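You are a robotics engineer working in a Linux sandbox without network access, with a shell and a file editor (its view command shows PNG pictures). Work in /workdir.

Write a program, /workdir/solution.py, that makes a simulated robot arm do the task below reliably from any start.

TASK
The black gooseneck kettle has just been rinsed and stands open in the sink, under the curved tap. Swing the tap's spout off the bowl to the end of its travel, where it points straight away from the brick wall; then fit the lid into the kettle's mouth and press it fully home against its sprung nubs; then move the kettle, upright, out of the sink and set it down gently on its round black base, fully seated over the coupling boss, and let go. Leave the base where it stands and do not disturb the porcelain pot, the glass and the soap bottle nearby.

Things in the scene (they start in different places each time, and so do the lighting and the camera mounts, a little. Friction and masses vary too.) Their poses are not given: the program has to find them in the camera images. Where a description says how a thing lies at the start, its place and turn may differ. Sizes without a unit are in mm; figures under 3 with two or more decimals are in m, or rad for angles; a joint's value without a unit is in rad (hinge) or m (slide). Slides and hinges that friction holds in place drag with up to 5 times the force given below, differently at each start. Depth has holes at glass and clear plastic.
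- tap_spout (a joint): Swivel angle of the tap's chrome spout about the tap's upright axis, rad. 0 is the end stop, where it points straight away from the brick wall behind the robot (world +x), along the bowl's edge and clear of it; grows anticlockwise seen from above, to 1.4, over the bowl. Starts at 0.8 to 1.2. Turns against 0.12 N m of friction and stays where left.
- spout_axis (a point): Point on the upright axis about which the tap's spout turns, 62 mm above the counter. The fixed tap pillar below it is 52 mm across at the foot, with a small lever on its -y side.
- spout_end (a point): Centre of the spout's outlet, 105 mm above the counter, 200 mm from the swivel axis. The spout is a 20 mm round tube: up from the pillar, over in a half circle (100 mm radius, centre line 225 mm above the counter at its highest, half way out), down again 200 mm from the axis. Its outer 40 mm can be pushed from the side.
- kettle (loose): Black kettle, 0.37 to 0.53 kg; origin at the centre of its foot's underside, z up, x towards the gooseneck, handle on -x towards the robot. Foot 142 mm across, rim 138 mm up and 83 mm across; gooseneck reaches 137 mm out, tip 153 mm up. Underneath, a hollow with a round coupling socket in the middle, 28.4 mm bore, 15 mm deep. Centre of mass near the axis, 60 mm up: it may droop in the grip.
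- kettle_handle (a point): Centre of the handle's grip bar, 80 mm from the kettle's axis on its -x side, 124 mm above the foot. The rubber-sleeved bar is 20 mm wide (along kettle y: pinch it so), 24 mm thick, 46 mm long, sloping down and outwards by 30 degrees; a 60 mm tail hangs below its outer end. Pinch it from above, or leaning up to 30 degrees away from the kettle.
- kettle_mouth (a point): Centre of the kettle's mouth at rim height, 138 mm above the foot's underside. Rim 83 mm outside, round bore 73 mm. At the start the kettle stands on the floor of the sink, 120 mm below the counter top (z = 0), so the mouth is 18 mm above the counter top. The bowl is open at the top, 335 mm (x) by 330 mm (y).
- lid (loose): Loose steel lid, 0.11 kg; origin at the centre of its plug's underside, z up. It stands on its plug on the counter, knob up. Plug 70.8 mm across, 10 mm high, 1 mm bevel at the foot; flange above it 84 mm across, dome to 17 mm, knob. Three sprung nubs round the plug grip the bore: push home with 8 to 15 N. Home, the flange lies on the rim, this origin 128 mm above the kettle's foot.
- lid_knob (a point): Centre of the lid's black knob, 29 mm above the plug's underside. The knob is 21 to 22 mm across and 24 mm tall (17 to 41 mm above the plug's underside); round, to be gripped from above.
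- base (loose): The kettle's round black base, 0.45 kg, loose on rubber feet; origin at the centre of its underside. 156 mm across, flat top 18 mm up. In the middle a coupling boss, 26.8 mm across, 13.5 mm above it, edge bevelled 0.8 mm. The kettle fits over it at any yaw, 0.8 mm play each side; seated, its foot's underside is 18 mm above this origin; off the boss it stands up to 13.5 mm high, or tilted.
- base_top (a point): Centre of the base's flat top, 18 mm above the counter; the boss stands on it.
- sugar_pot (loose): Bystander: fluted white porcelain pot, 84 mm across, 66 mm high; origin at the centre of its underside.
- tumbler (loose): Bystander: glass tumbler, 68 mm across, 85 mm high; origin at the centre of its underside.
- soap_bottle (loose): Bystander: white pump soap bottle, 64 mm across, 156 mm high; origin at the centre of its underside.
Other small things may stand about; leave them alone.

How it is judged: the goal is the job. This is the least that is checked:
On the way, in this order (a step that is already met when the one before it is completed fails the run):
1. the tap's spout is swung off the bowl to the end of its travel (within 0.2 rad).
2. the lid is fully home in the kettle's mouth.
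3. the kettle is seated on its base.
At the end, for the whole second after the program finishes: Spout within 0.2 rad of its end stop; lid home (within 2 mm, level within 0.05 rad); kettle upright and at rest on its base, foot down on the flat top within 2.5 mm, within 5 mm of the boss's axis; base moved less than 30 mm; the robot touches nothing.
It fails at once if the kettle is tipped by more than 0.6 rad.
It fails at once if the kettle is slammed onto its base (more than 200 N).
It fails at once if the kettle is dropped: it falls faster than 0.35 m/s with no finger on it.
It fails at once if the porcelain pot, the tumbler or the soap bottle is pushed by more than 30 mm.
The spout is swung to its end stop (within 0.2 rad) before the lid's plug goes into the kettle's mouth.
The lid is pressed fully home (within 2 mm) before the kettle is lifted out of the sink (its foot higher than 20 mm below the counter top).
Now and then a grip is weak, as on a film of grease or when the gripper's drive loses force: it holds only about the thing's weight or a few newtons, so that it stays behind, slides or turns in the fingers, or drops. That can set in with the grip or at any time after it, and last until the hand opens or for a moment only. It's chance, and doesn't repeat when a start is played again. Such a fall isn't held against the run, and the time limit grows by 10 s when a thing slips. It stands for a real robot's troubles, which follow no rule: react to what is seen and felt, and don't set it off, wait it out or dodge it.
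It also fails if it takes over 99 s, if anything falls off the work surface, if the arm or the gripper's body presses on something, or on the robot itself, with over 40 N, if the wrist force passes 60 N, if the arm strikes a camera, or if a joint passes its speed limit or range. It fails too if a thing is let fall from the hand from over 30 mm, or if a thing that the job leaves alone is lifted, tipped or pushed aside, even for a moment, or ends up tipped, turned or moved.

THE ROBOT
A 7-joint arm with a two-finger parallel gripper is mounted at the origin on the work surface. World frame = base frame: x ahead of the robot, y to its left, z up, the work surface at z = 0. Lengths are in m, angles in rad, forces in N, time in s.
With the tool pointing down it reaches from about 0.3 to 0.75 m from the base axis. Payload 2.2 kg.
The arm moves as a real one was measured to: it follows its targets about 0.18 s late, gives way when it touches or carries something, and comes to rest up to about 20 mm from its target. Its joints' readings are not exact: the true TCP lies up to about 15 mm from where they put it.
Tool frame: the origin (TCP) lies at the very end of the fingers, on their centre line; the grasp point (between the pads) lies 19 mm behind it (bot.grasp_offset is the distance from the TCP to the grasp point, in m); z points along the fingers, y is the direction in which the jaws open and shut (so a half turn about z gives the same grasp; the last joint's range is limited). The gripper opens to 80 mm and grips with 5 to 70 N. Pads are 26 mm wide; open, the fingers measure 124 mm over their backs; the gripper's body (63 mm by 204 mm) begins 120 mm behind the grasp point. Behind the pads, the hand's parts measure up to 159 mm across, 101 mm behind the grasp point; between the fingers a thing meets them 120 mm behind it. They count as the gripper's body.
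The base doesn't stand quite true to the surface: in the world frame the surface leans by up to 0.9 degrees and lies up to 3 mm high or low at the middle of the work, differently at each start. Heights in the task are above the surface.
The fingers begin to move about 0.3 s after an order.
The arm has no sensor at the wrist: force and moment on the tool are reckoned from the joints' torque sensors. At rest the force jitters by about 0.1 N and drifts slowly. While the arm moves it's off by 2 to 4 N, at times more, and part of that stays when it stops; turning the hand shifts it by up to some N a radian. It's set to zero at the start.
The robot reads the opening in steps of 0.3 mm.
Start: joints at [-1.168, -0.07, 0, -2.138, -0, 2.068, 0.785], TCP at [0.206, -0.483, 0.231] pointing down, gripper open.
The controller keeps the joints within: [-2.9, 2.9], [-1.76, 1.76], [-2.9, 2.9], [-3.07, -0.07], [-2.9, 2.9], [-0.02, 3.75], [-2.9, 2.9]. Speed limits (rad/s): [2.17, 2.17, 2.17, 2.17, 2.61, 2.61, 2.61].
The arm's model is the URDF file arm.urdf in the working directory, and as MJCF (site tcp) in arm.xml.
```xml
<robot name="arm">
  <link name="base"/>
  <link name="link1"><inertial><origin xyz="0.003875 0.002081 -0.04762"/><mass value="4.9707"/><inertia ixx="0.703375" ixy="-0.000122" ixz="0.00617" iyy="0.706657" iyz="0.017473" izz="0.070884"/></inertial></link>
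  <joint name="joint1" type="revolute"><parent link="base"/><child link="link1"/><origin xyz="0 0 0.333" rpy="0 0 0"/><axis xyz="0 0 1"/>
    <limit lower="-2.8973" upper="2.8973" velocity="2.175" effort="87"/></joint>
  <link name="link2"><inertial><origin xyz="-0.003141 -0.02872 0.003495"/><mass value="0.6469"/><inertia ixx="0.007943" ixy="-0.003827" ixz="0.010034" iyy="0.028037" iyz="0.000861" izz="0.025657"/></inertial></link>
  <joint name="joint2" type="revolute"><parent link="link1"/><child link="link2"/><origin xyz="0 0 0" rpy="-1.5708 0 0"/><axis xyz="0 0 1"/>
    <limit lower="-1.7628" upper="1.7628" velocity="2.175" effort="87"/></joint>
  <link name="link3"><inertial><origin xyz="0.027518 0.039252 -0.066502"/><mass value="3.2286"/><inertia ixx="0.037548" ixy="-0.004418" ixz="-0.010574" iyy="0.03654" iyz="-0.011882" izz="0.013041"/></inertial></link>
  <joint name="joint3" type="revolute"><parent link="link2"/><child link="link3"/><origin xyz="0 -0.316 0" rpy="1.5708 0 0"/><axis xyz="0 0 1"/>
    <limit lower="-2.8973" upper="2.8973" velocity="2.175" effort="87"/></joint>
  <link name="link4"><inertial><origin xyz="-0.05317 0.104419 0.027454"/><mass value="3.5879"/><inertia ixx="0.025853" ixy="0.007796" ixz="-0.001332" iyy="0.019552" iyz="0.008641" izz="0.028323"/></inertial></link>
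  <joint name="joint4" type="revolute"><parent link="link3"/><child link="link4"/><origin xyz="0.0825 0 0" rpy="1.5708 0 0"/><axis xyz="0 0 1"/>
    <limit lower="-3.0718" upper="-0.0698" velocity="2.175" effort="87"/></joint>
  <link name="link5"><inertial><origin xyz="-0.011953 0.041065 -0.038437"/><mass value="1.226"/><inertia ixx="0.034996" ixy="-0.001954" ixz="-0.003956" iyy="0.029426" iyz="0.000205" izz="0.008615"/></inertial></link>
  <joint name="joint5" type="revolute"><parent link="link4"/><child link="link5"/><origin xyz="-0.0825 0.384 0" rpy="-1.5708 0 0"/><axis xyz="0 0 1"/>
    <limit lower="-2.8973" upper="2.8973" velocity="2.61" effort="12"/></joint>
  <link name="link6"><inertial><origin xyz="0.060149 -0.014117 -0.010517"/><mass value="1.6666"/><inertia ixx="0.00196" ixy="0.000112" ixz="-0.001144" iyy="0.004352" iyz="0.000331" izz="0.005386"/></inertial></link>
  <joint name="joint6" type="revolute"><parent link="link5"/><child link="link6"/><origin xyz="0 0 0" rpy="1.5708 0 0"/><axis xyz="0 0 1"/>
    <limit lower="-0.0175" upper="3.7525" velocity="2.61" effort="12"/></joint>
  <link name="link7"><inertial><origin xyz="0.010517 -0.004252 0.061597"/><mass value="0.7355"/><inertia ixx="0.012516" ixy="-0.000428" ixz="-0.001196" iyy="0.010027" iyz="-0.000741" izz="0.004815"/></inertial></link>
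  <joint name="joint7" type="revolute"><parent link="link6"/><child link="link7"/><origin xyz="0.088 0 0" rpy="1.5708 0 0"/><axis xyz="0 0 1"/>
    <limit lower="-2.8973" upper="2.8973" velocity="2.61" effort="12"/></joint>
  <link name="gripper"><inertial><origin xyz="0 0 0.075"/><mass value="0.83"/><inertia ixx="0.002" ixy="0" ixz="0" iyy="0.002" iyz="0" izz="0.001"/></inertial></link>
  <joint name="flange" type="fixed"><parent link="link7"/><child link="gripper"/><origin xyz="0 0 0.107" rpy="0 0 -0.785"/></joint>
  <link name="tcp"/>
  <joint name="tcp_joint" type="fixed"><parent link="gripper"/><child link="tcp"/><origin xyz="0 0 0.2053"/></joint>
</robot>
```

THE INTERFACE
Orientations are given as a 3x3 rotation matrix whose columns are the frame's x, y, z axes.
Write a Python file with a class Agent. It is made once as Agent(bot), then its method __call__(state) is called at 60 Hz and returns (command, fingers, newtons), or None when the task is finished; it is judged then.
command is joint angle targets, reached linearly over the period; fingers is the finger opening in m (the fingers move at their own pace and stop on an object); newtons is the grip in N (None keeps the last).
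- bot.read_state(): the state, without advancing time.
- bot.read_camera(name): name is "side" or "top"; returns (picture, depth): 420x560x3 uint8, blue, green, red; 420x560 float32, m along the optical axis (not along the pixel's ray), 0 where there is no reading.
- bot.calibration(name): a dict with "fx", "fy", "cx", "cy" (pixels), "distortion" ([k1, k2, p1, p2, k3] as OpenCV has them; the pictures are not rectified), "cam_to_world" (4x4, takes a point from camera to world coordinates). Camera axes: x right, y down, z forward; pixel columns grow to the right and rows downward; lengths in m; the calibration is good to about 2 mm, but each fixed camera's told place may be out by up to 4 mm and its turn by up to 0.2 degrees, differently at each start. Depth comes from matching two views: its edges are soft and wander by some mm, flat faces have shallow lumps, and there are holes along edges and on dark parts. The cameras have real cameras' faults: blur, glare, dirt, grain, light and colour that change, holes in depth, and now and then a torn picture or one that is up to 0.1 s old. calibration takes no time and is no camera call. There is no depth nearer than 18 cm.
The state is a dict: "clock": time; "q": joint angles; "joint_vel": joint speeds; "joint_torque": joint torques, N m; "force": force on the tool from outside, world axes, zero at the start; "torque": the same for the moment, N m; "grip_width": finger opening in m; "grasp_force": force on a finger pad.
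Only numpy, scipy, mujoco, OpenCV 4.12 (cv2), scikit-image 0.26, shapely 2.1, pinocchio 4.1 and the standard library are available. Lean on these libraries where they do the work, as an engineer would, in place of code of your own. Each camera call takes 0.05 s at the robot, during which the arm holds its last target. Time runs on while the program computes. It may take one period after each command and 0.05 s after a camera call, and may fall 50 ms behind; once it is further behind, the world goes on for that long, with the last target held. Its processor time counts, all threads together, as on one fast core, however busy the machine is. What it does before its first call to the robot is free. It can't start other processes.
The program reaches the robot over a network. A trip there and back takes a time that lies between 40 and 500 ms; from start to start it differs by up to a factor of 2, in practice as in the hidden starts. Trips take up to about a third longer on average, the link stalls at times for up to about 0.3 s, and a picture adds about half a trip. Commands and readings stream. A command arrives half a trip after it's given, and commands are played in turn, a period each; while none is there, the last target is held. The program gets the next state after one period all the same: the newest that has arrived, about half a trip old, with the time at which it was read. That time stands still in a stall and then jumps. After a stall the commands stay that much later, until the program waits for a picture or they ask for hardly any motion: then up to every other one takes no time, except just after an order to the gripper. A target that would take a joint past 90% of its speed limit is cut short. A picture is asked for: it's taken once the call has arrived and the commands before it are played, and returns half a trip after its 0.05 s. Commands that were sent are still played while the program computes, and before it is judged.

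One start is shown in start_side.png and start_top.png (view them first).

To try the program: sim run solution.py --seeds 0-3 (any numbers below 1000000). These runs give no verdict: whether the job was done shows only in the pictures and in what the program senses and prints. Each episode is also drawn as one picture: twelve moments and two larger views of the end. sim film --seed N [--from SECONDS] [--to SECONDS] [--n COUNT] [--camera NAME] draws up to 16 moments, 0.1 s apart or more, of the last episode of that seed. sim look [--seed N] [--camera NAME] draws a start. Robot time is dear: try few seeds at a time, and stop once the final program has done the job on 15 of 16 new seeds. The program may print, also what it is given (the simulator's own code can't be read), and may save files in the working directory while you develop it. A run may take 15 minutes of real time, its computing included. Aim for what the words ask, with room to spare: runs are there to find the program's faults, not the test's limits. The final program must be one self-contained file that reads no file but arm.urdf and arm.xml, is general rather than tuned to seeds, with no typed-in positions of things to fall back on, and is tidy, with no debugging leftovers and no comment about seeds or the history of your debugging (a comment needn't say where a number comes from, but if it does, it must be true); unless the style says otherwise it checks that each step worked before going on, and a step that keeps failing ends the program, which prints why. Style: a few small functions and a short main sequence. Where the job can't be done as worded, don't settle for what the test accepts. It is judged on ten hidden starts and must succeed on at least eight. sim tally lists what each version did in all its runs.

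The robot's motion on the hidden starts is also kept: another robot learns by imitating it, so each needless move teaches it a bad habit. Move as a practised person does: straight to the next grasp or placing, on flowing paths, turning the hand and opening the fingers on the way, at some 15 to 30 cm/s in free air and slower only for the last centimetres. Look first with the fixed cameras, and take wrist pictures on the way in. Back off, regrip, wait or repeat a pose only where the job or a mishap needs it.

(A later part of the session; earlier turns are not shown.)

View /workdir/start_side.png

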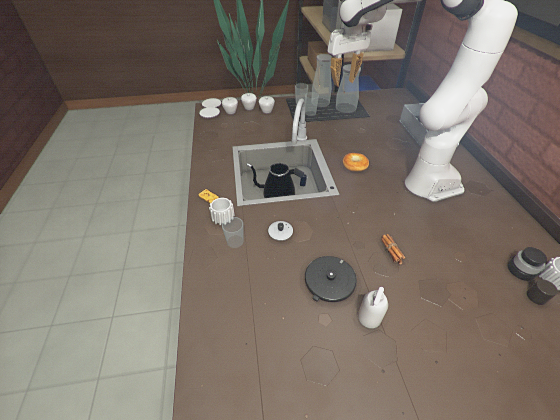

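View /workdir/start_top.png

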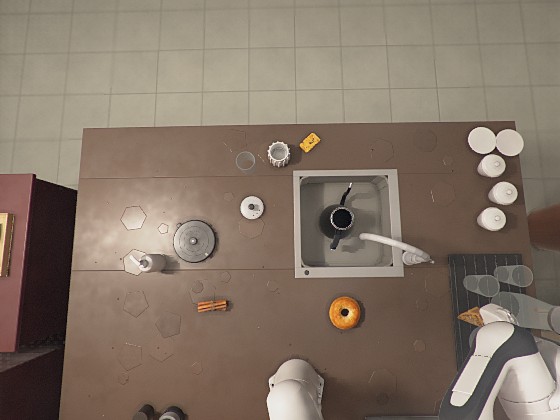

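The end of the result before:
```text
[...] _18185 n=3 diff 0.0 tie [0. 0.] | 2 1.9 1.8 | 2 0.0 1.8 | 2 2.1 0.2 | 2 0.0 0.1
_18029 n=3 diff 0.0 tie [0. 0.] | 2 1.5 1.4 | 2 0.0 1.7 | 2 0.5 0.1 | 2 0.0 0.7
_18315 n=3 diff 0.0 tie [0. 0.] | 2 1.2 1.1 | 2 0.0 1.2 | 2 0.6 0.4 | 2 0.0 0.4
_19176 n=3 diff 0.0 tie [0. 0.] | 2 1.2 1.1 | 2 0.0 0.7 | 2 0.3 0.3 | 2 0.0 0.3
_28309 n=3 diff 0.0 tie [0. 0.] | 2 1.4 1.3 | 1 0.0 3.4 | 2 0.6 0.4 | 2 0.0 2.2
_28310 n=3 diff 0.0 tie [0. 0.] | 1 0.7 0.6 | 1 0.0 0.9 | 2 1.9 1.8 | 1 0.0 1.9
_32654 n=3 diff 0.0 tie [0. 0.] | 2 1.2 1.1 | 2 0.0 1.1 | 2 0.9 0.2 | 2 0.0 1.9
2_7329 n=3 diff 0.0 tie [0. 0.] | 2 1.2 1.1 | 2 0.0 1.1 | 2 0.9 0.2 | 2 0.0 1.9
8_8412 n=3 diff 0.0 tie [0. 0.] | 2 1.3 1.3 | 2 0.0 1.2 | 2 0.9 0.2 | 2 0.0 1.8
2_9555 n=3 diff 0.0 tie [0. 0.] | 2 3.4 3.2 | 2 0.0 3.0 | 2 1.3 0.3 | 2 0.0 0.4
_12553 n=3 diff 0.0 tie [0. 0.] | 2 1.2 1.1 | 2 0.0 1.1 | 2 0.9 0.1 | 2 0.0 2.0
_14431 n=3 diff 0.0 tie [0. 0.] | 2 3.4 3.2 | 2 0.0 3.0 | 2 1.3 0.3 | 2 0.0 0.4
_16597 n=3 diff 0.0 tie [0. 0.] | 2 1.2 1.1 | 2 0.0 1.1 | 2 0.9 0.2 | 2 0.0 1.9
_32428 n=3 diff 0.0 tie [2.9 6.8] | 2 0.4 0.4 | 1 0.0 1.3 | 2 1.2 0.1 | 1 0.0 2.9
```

```bash
cd /workdir && python dev/dry.py "[0]" | tail -1; md5sum solution.py; sim run solution.py --seeds 104 | tee dev/final2.txt
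```

```text
min [-1.17 -0.7  -0.   -2.98 -0.45  1.92 -0.71] max [ 0.92  0.78  0.   -1.14  0.94  3.44  1.79] T 26.516111111111112 tap clear [0.0397 0.0397 0.0432 0.0448]
ff8babb9da78bd4e3c2919c96e334ea3  solution.py
seed 104: ran (39.38 s, 0.67 s of it while the program computed)
  peaks (forces smoothed over 0.04 s; joint_speed as a share of its limit): {'wrist_N': 32.13, 'joint_speed': 0.47}
  printed:
    The grip on the kettle gave way.
    seat_kettle: the kettle slipped as it was lifted
    Done: spout at its stop, lid home, kettle seated.
seed 104 drawn, picture: /workdir/pics/film_67_104.png
1 run
```

```bash
cd /workdir && sim run solution.py --seeds 200-207 | tee dev/final3.txt
```

```text
seed 200: ran (40.94 s, 0.6 s of it while the program computed)
  peaks (forces smoothed over 0.04 s; joint_speed as a share of its limit): {'wrist_N': 27.13, 'joint_speed': 0.47}
  printed:
    The grip on the lid gave way.
    fit_lid: the lid slipped as it was lifted
    Done: spout at its stop, lid home, kettle seated.
seed 201: ran (32.9 s, 0.43 s of it while the program computed)
  peaks (forces smoothed over 0.04 s; joint_speed as a share of its limit): {'wrist_N': 29.09, 'joint_speed': 0.37}
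  printed:
    Done: spout at its stop, lid home, kettle seated.
seed 202: ran (34.92 s, 0.31 s of it while the program computed)
  peaks (forces smoothed over 0.04 s; joint_speed as a share of its limit): {'wrist_N': 32.48, 'joint_speed': 0.45}
  printed:
    Done: spout at its stop, lid home, kettle seated.
seed 203: ran (38.08 s, 0.32 s of it while the program computed)
  peaks (forces smoothed over 0.04 s; joint_speed as a share of its limit): {'wrist_N': 26.9, 'joint_speed': 0.46}
  printed:
    Done: spout at its stop, lid home, kettle seated.
seed 204: ran (34.3 s, 0.21 s of it while the program computed)
  peaks (forces smoothed over 0.04 s; joint_speed as a share of its limit): {'wrist_N': 29.15, 'joint_speed': 0.3}
  printed:
    Done: spout at its stop, lid home, kettle seated.
seed 205: ran (46.84 s, 0.57 s of it while the program computed)
  peaks (forces smoothed over 0.04 s; joint_speed as a share of its limit): {'wrist_N': 27.01, 'joint_speed': 0.4}
  printed:
    The grip on the lid gave way.
    fit_lid: the lid slipped as it was lifted
    The grip on the lid gave way.
    fit_lid: the lid slipped as it was lifted
    Done: spout at its stop, lid home, kettle seated.
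seed 206: ran (33.02 s, 0.27 s of it while the program computed)
  peaks (forces smoothed over 0.04 s; joint_speed as a share of its limit): {'wrist_N': 26.2, 'joint_speed': 0.47}
  printed:
    Done: spout at its stop, lid home, kettle seated.
seed 207: ran (40.4 s, 0.35 s of it while the program computed)
  peaks (forces smoothed over 0.04 s; joint_speed as a share of its limit): {'wrist_N': 28.96, 'joint_speed': 0.47}
  printed:
    Done: spout at its stop, lid home, kettle seated.
seed 200 drawn, picture: /workdir/pics/film_75_200.png
seed 201 drawn, picture: /workdir/pics/film_75_201.png
seed 202 drawn, picture: /workdir/pics/film_75_202.png
seed 203 drawn, picture: /workdir/pics/film_75_203.png
seed 204 drawn, picture: /workdir/pics/film_75_204.png
seed 205 drawn, picture: /workdir/pics/film_75_205.png
seed 206 drawn, picture: /workdir/pics/film_75_206.png
seed 207 drawn, picture: /workdir/pics/film_75_207.png
8 run
```

```bash
cd /workdir && sim film --seed 205 --from 9 --to 24 --n 16 --camera side; sim run solution.py --seeds 208-215 | tee dev/final4.txt
```

```text
picture: /workdir/pics/part_6_205.png
seed 208: ran (36.99 s, 0.74 s of it while the program computed)
  peaks (forces smoothed over 0.04 s; joint_speed as a share of its limit): {'wrist_N': 29.87, 'joint_speed': 0.47}
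  printed:
    The grip on the kettle gave way.
    Done: spout at its stop, lid home, kettle seated.
seed 209: ran (33.91 s, 0.83 s of it while the program computed)
  peaks (forces smoothed over 0.04 s; joint_speed as a share of its limit): {'wrist_N': 27.77, 'joint_speed': 0.47}
  printed:
    Done: spout at its stop, lid home, kettle seated.
seed 210: ran (36.32 s, 0.67 s of it while the program computed)
  peaks (forces smoothed over 0.04 s; joint_speed as a share of its limit): {'wrist_N': 28.71, 'joint_speed': 0.33}
  printed:
    The grip on the kettle gave way.
    Done: spout at its stop, lid home, kettle seated.
seed 211: ran (39.49 s, 0.64 s of it while the program computed)
  peaks (forces smoothed over 0.04 s; joint_speed as a share of its limit): {'wrist_N': 27.57, 'joint_speed': 0.47}
  printed:
    Done: spout at its stop, lid home, kettle seated.
seed 212: ran (37.23 s, 0.17 s of it while the program computed)
  peaks (forces smoothed over 0.04 s; joint_speed as a share of its limit): {'wrist_N': 28.32, 'joint_speed': 0.51}
  printed:
    The grip on the lid gave way.
    Done: spout at its stop, lid home, kettle seated.
seed 213: ran (36.86 s, 0.5 s of it while the program computed)
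  peaks (forces smoothed over 0.04 s; joint_speed as a share of its limit): {'wrist_N': 29.1, 'joint_speed': 0.47}
  printed:
    Done: spout at its stop, lid home, kettle seated.
seed 214: ran (38.17 s, 0.26 s of it while the program computed)
  peaks (forces smoothed over 0.04 s; joint_speed as a share of its limit): {'wrist_N': 31.35, 'joint_speed': 0.44}
  printed:
    Done: spout at its stop, lid home, kettle seated.
seed 215: ran (36.87 s, 0.57 s of it while the program computed)
  peaks (forces smoothed over 0.04 s; joint_speed as a share of its limit): {'wrist_N': 29.2, 'joint_speed': 0.54}
  printed:
    The grip on the kettle gave way.
    seat_kettle: the kettle slipped as it was lifted
    Done: spout at its stop, lid home, kettle seated.
seed 208 drawn, picture: /workdir/pics/film_83_208.png
seed 209 drawn, picture: /workdir/pics/film_83_209.png
seed 210 drawn, picture: /workdir/pics/film_83_210.png
seed 211 drawn, picture: /workdir/pics/film_83_211.png
seed 212 drawn, picture: /workdir/pics/film_83_212.png
seed 213 drawn, picture: /workdir/pics/film_83_213.png
seed 214 drawn, picture: /workdir/pics/film_83_214.png
seed 215 drawn, picture: /workdir/pics/film_83_215.png
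8 run
```

```bash
cd /workdir && python - <<'EOF'
import cv2,glob,numpy as np
fs=[glob.glob(f'pics/film_*_{s}.png')[-1] for s in range(200,216)]
top=[];side=[];diff=[]
for s,f in zip(range(200,216),fs):
    a=cv2.imread(f); t=a[675:,:600][90:330,100:500].copy(); sd=a[675:,600:][70:400,180:480].copy()
    first,last=a[:225,:300],a[450:675,900:]
    g=lambda x:cv2.cvtColor(x,cv2.COLOR_BGR2GRAY)
    d=cv2.resize(np.dstack([g(last),g(last),g(first)])[30:210,70:270],None,fx=2,fy=2,interpolation=cv2.INTER_CUBIC)
    for im in(t,sd,d): cv2.putText(im,str(s),(4,16),0,.55,(0,255,255),2)
    top.append(t); side.append(cv2.resize(sd,(400,440),interpolation=cv2.INTER_CUBIC)); diff.append(d)
sh=lambda x:np.vstack([np.hstack(x[i:i+4]) for i in range(0,16,4)])
cv2.imwrite('/tmp/t.png',sh(top)); cv2.imwrite('/tmp/s.png',sh(side)); cv2.imwrite('/tmp/d.png',sh(diff))
EOF
sim tally | tail -25; md5sum solution.py
```

View /tmp/s.png

View /tmp/t.png

View /tmp/d.png

View /workdir/pics/part_6_205.png

```text
versions 1-10: 48 runs
version 11, dev/f1.py: 1 runs, on seeds 25; peak wrist force 61 N, highest fall 0 mm, largest shift of a thing to be left alone 0 mm
version 12, dev/f2.py: 1 runs, on seeds 26; peak wrist force 26 N, highest fall 39 mm, largest shift of a thing to be left alone 0 mm
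version 13, dev/f1.py: 1 runs, on seeds 25; peak wrist force 31 N, highest fall 2 mm, largest shift of a thing to be left alone 0 mm
version 14, dev/f2.py: 1 runs, on seeds 26; peak wrist force 12 N, highest fall 73 mm, largest shift of a thing to be left alone 0 mm
version 15, dev/f2.py: 1 runs, on seeds 26; peak wrist force 12 N, highest fall 71 mm, largest shift of a thing to be left alone 0 mm
version 16, dev/f3.py: 1 runs, on seeds 27; peak wrist force 28 N, highest fall 4 mm, largest shift of a thing to be left alone 3 mm
version 17, dev/f2.py: 1 runs, on seeds 26; peak wrist force 12 N, highest fall 70 mm, largest shift of a thing to be left alone 0 mm
version 18, dev/f3.py: 1 runs, on seeds 27; peak wrist force 27 N, highest fall 6 mm, largest shift of a thing to be left alone 0 mm
version 19, dev/f2.py: 1 runs, on seeds 26; peak wrist force 28 N, highest fall 73 mm, largest shift of a thing to be left alone 0 mm
version 20, solution.py: 8 runs, on seeds 100-107; peak wrist force 32 N, highest fall 0 mm, largest shift of a thing to be left alone 1 mm
version 21, dev/sv.py: 1 runs, on seeds 104; peak wrist force 0 N, highest fall 0 mm, largest shift of a thing to be left alone 0 mm
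version 22, solution.py as it stands: 17 runs, on seeds 104,200-215; peak wrist force 32 N, highest fall 3 mm, largest shift of a thing to be left alone 0 mm
ff8babb9da78bd4e3c2919c96e334ea3  solution.py
```

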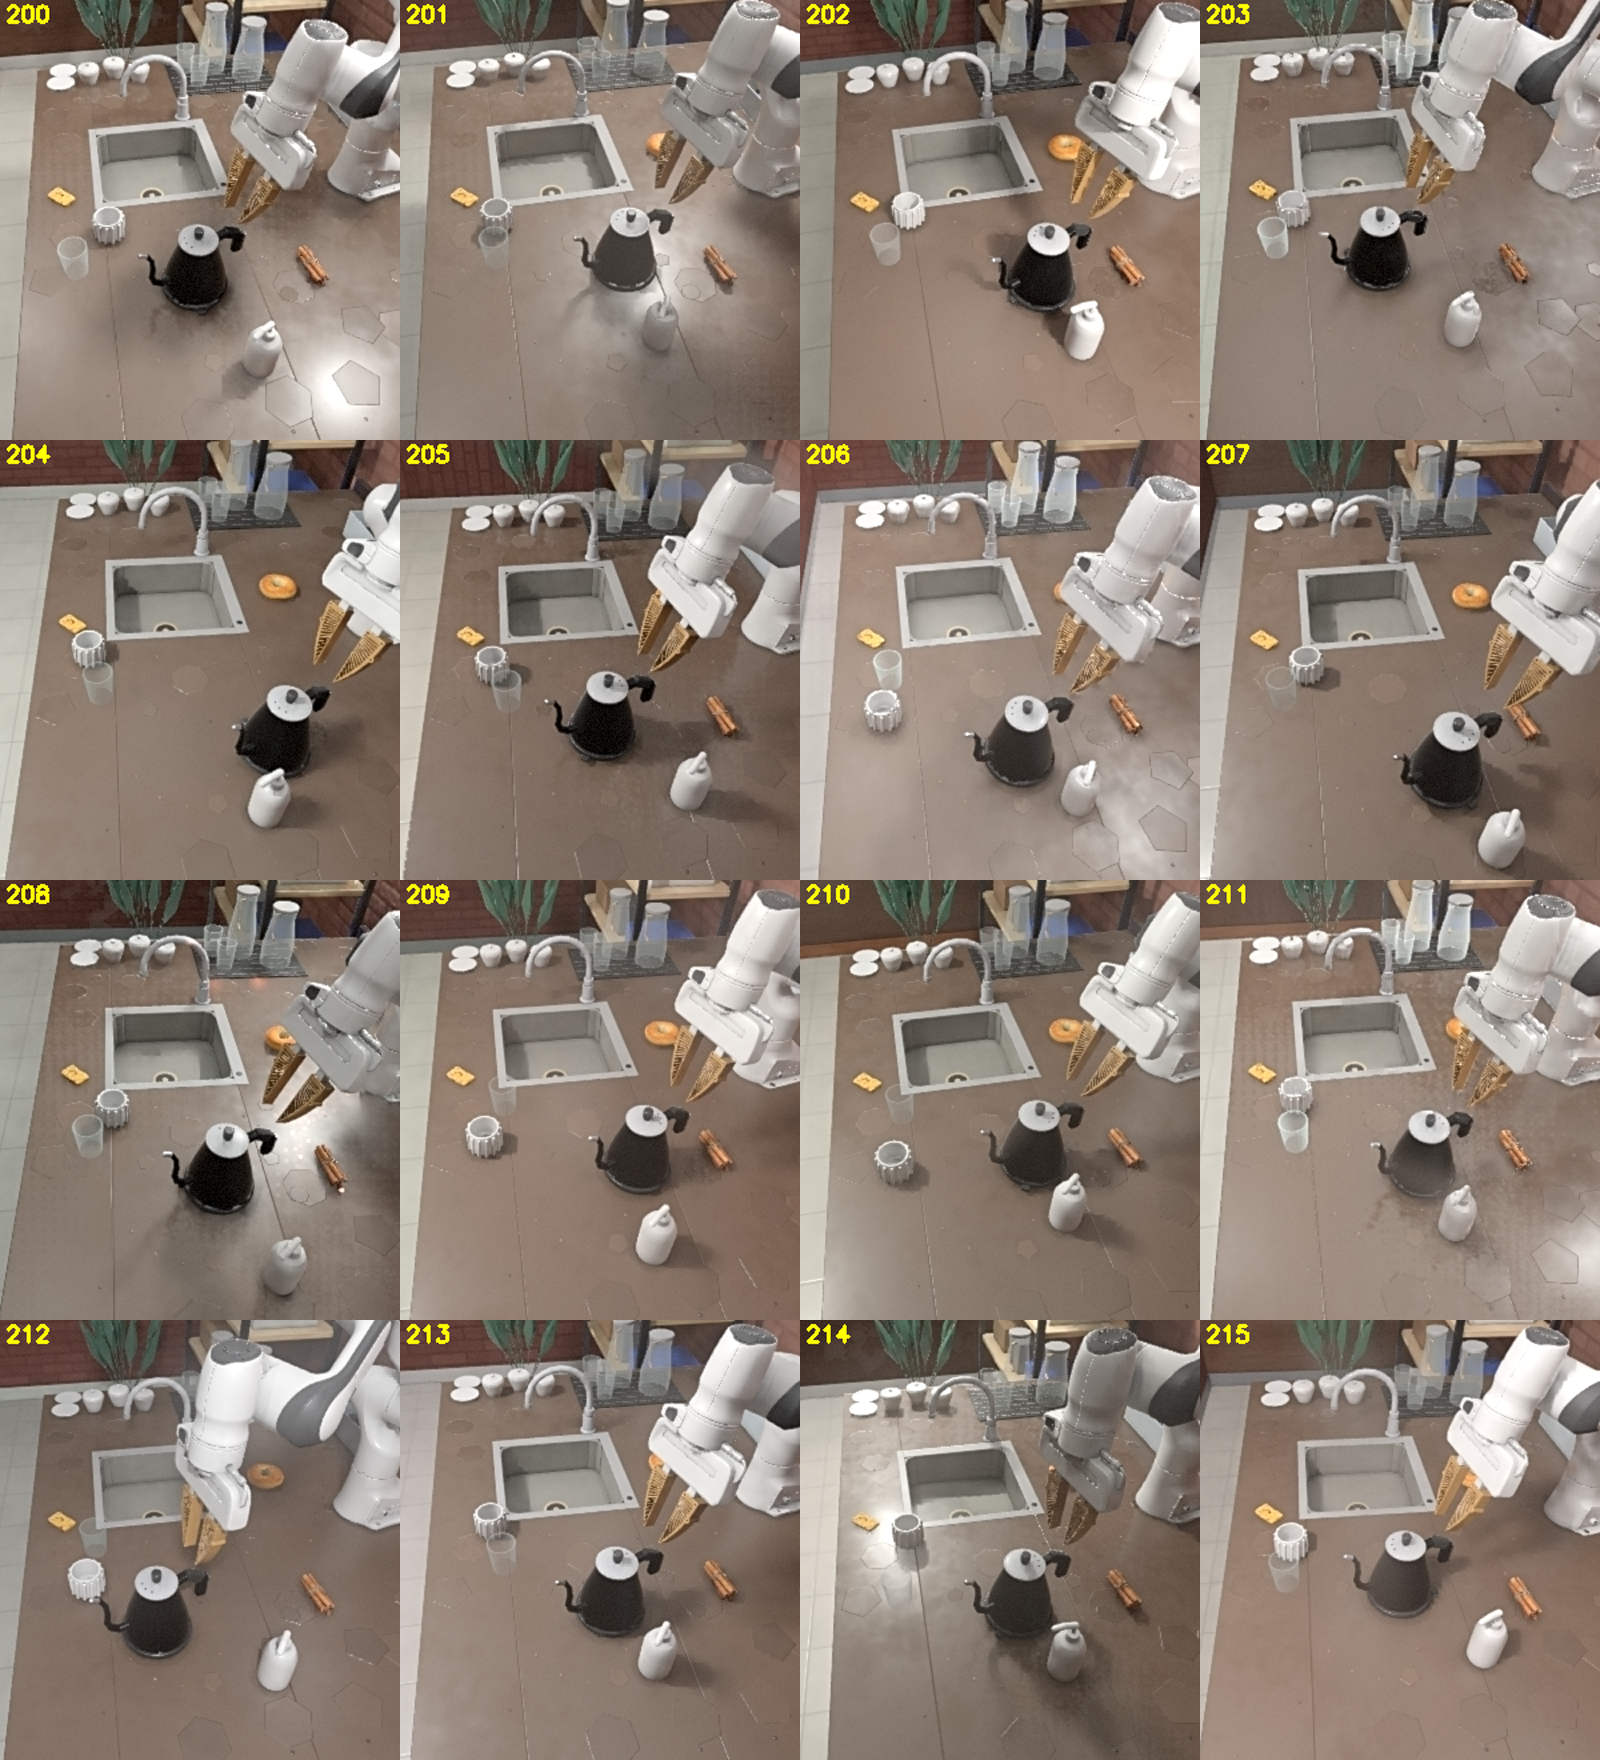

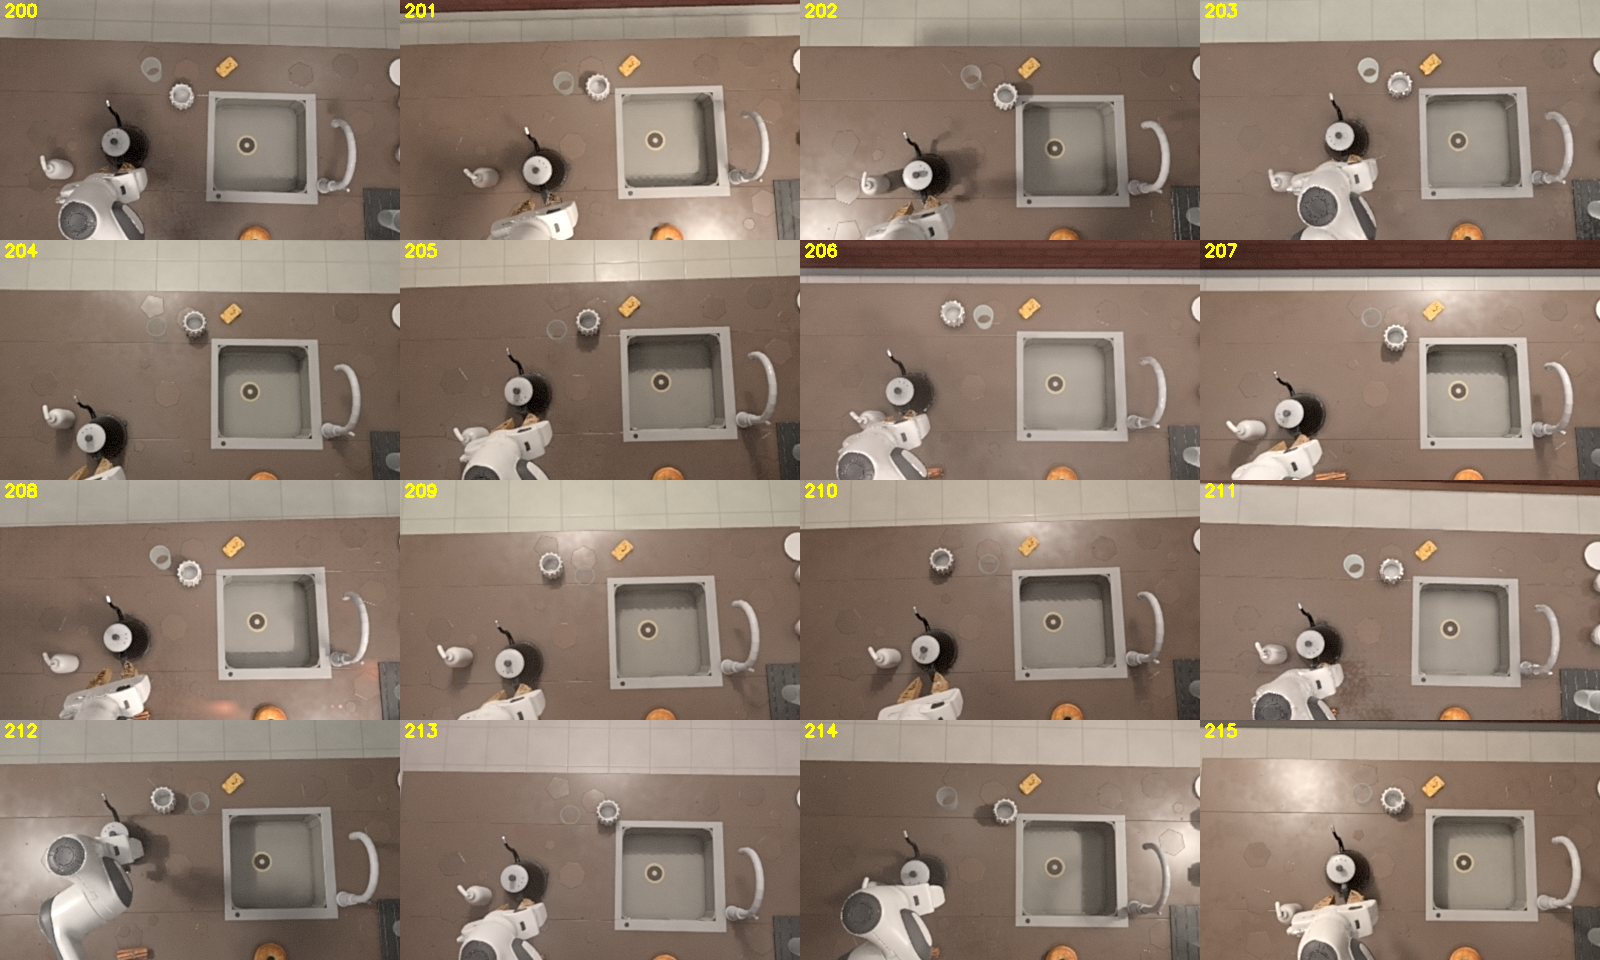

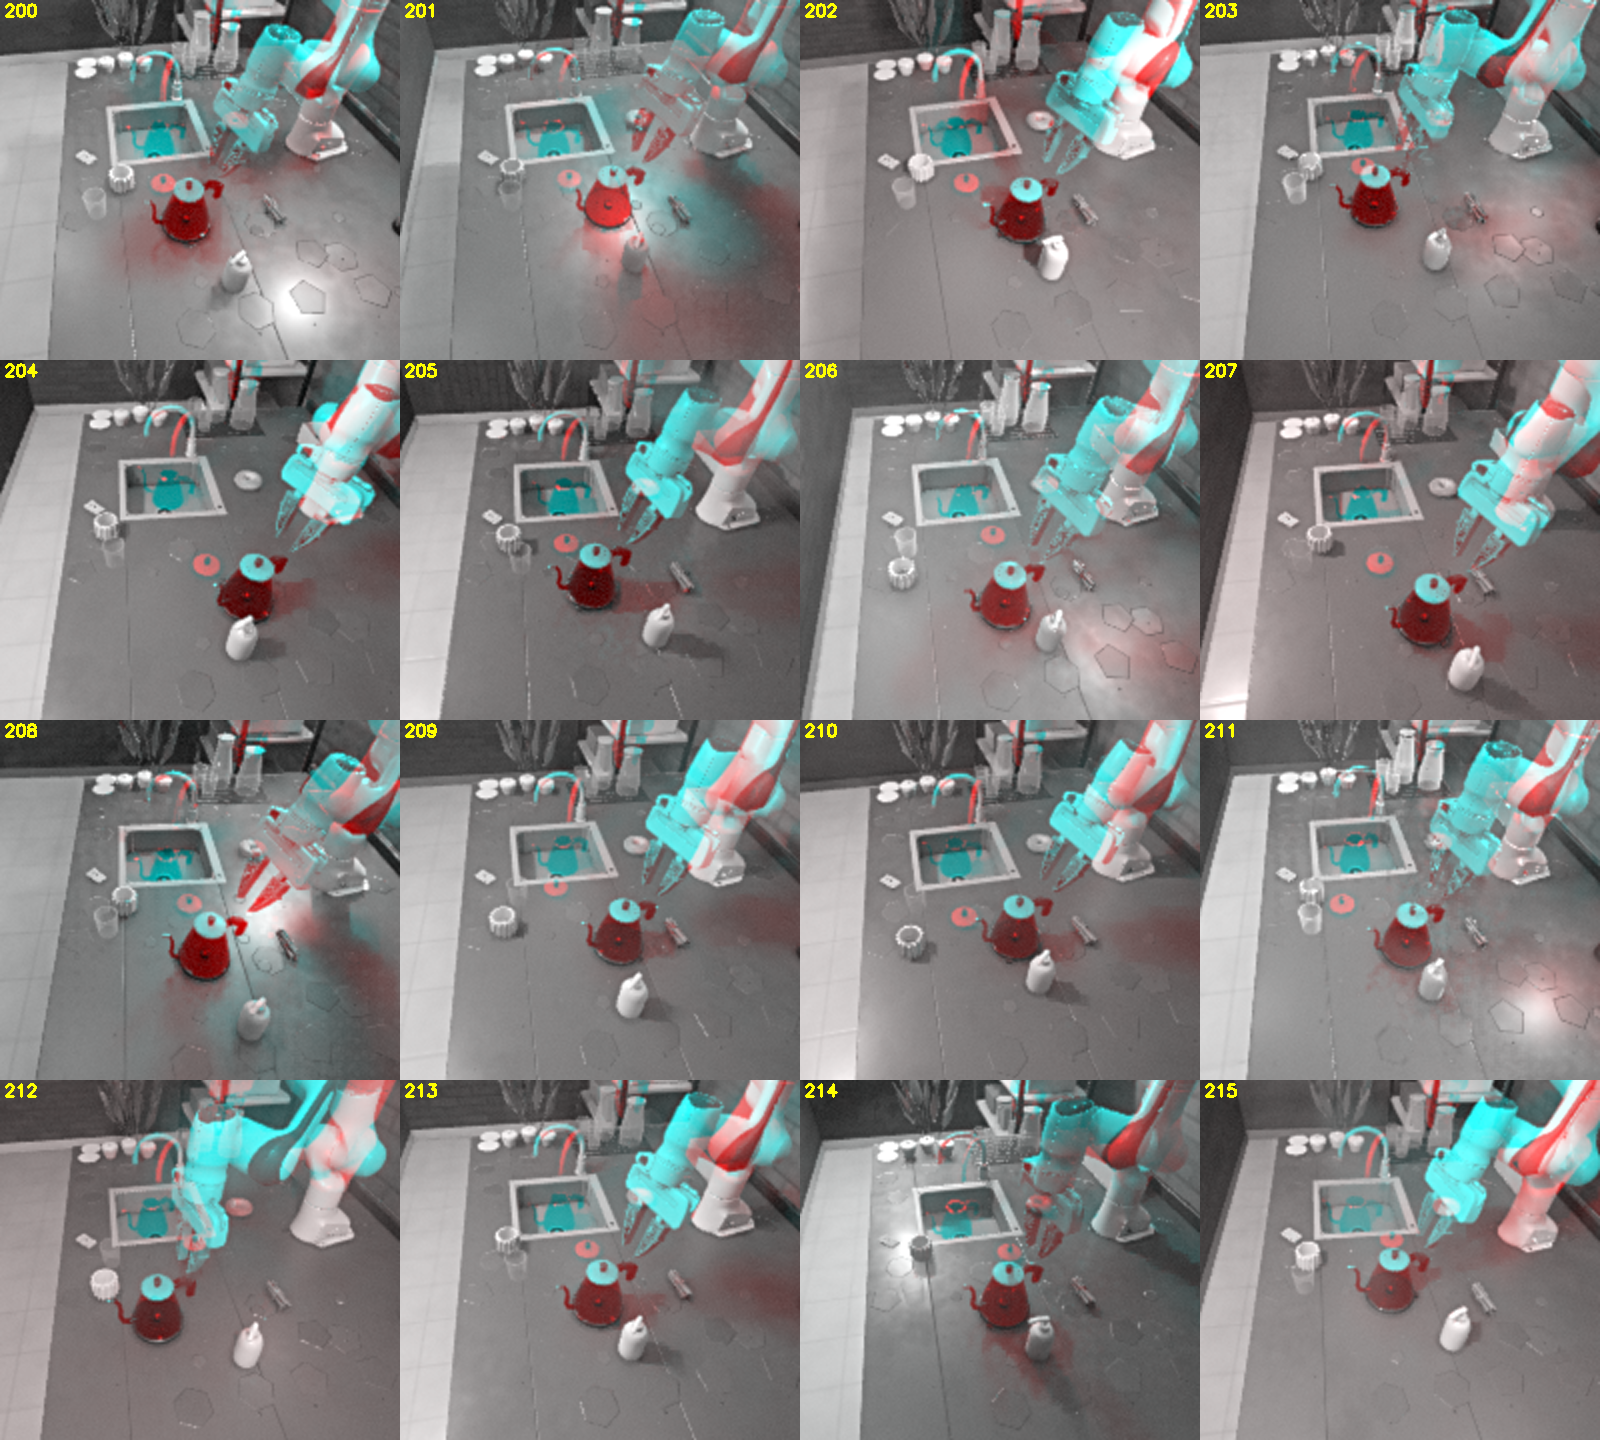

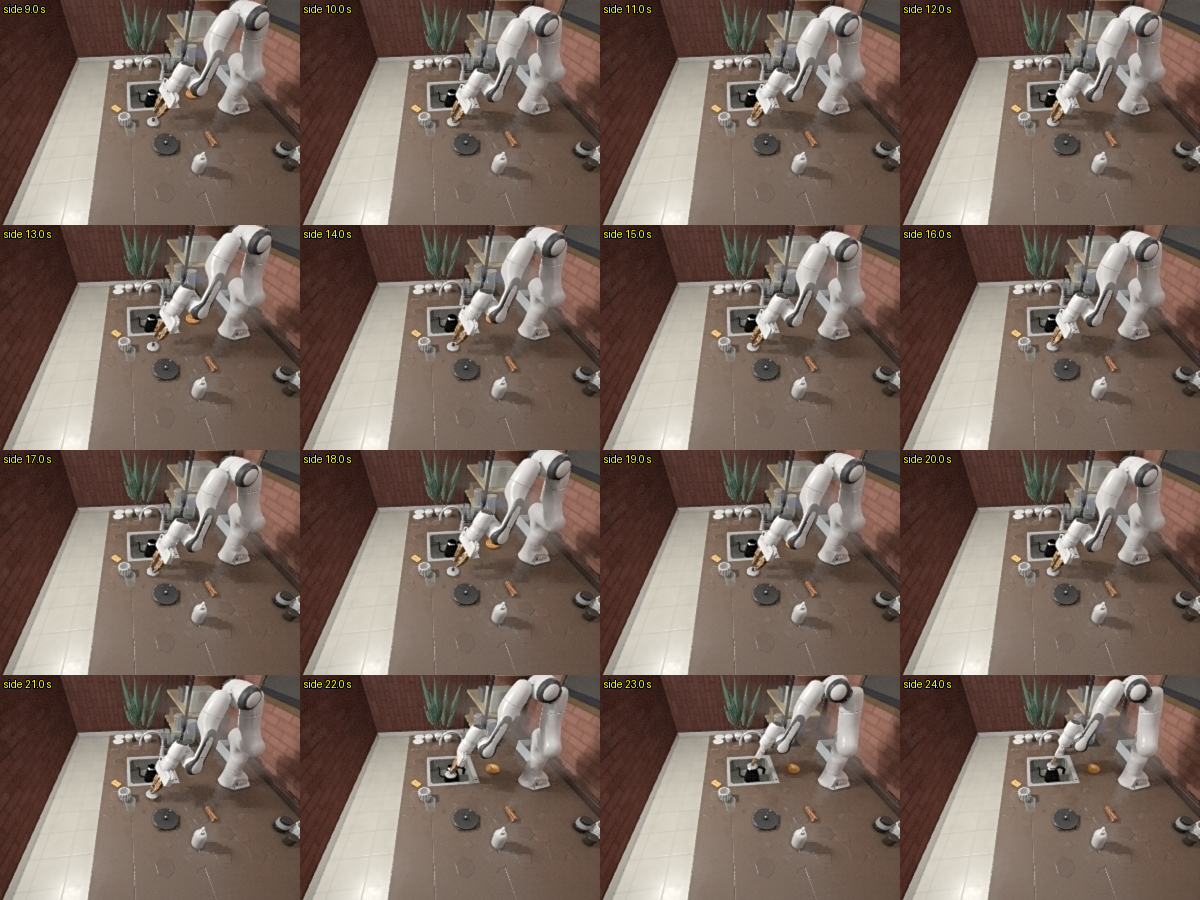

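```bash
cd /workdir && grep -n "#" solution.py | grep -v -- "-----"; grep -n -i "seed\|debug\|open(\|print(" solution.py; python - <<'EOF'
import ast,re
s=open('solution.py').read(); t=ast.parse(s)
names=[n.name for n in ast.walk(t) if isinstance(n,(ast.FunctionDef,ast.ClassDef))]+[x.id for n in t.body if isinstance(n,ast.Assign) for tt in n.targets for x in ast.walk(tt) if isinstance(x,ast.Name)]
print('unused:',[n for n in names if len(re.findall(r'\b'+n+r'\b',s))<2], len(s.splitlines()))
EOF
md5sum solution.py
```

```text
21:BOWL = 0.166        # half its width
22:RIM = 0.138         # above the kettle's foot
23:LID_HOME = 0.128    # the plug's underside above the kettle's foot
28:KNOB = 0.029        # above the plug's underside
29:LID_LEAN, HANDLE_LEAN = 0.45, 0.25  # the hand leans back, so that the top camera sees past it
30:AJAR = 0.05         # finger opening round the knob and the handle
31:GIVE = 0.006        # the arm touches lightly when its goal is this far into a thing
34:# grip, weight and press are in N. A piece goes `depth` into its seat and has found it once within `slack` of home.
35:# If it leans by more than `tilt` in the fingers, it is put down and grasped afresh.
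113:Shape = namedtuple("Shape", "parts layer")  # convex point sets, and the layer they stand out in
164:        if len(pictures) > 1:  # the grainier the camera, the more frames are averaged
211:ACROSS = np.arange(-10, 10 + STEP, STEP)  # pixels, along an outline's normal
305:    cost = (misfit + 0.2 * 0.015**2) / (cover + 0.2)  # what is hidden counts as a poor fit
529:    # Joints 3 and 5 are drawn to zero, and near the wrist's singularity it is the yaw that gives.
539:        self.wrench = np.zeros(6)  # what the tool is to exert
585:        if pressing:  # falling short in height is then meant
940:    if np.linalg.norm(short) < LID_PIECE.slack and tilted[2, 2] > np.cos(0.1):  # pulling it out would lift the kettle
874:                print(f"The {piece.name} missed its seat.")
877:                print(f"The grip on the {piece.name} gave way.")
974:            print(f"{step.__name__}: {why}")
981:    print("Done: spout at its stop, lid home, kettle seated.")
994:            print(f"Stopped: {why}.")
unused: ['Agent', '__call__'] 995
ff8babb9da78bd4e3c2919c96e334ea3  solution.py
```

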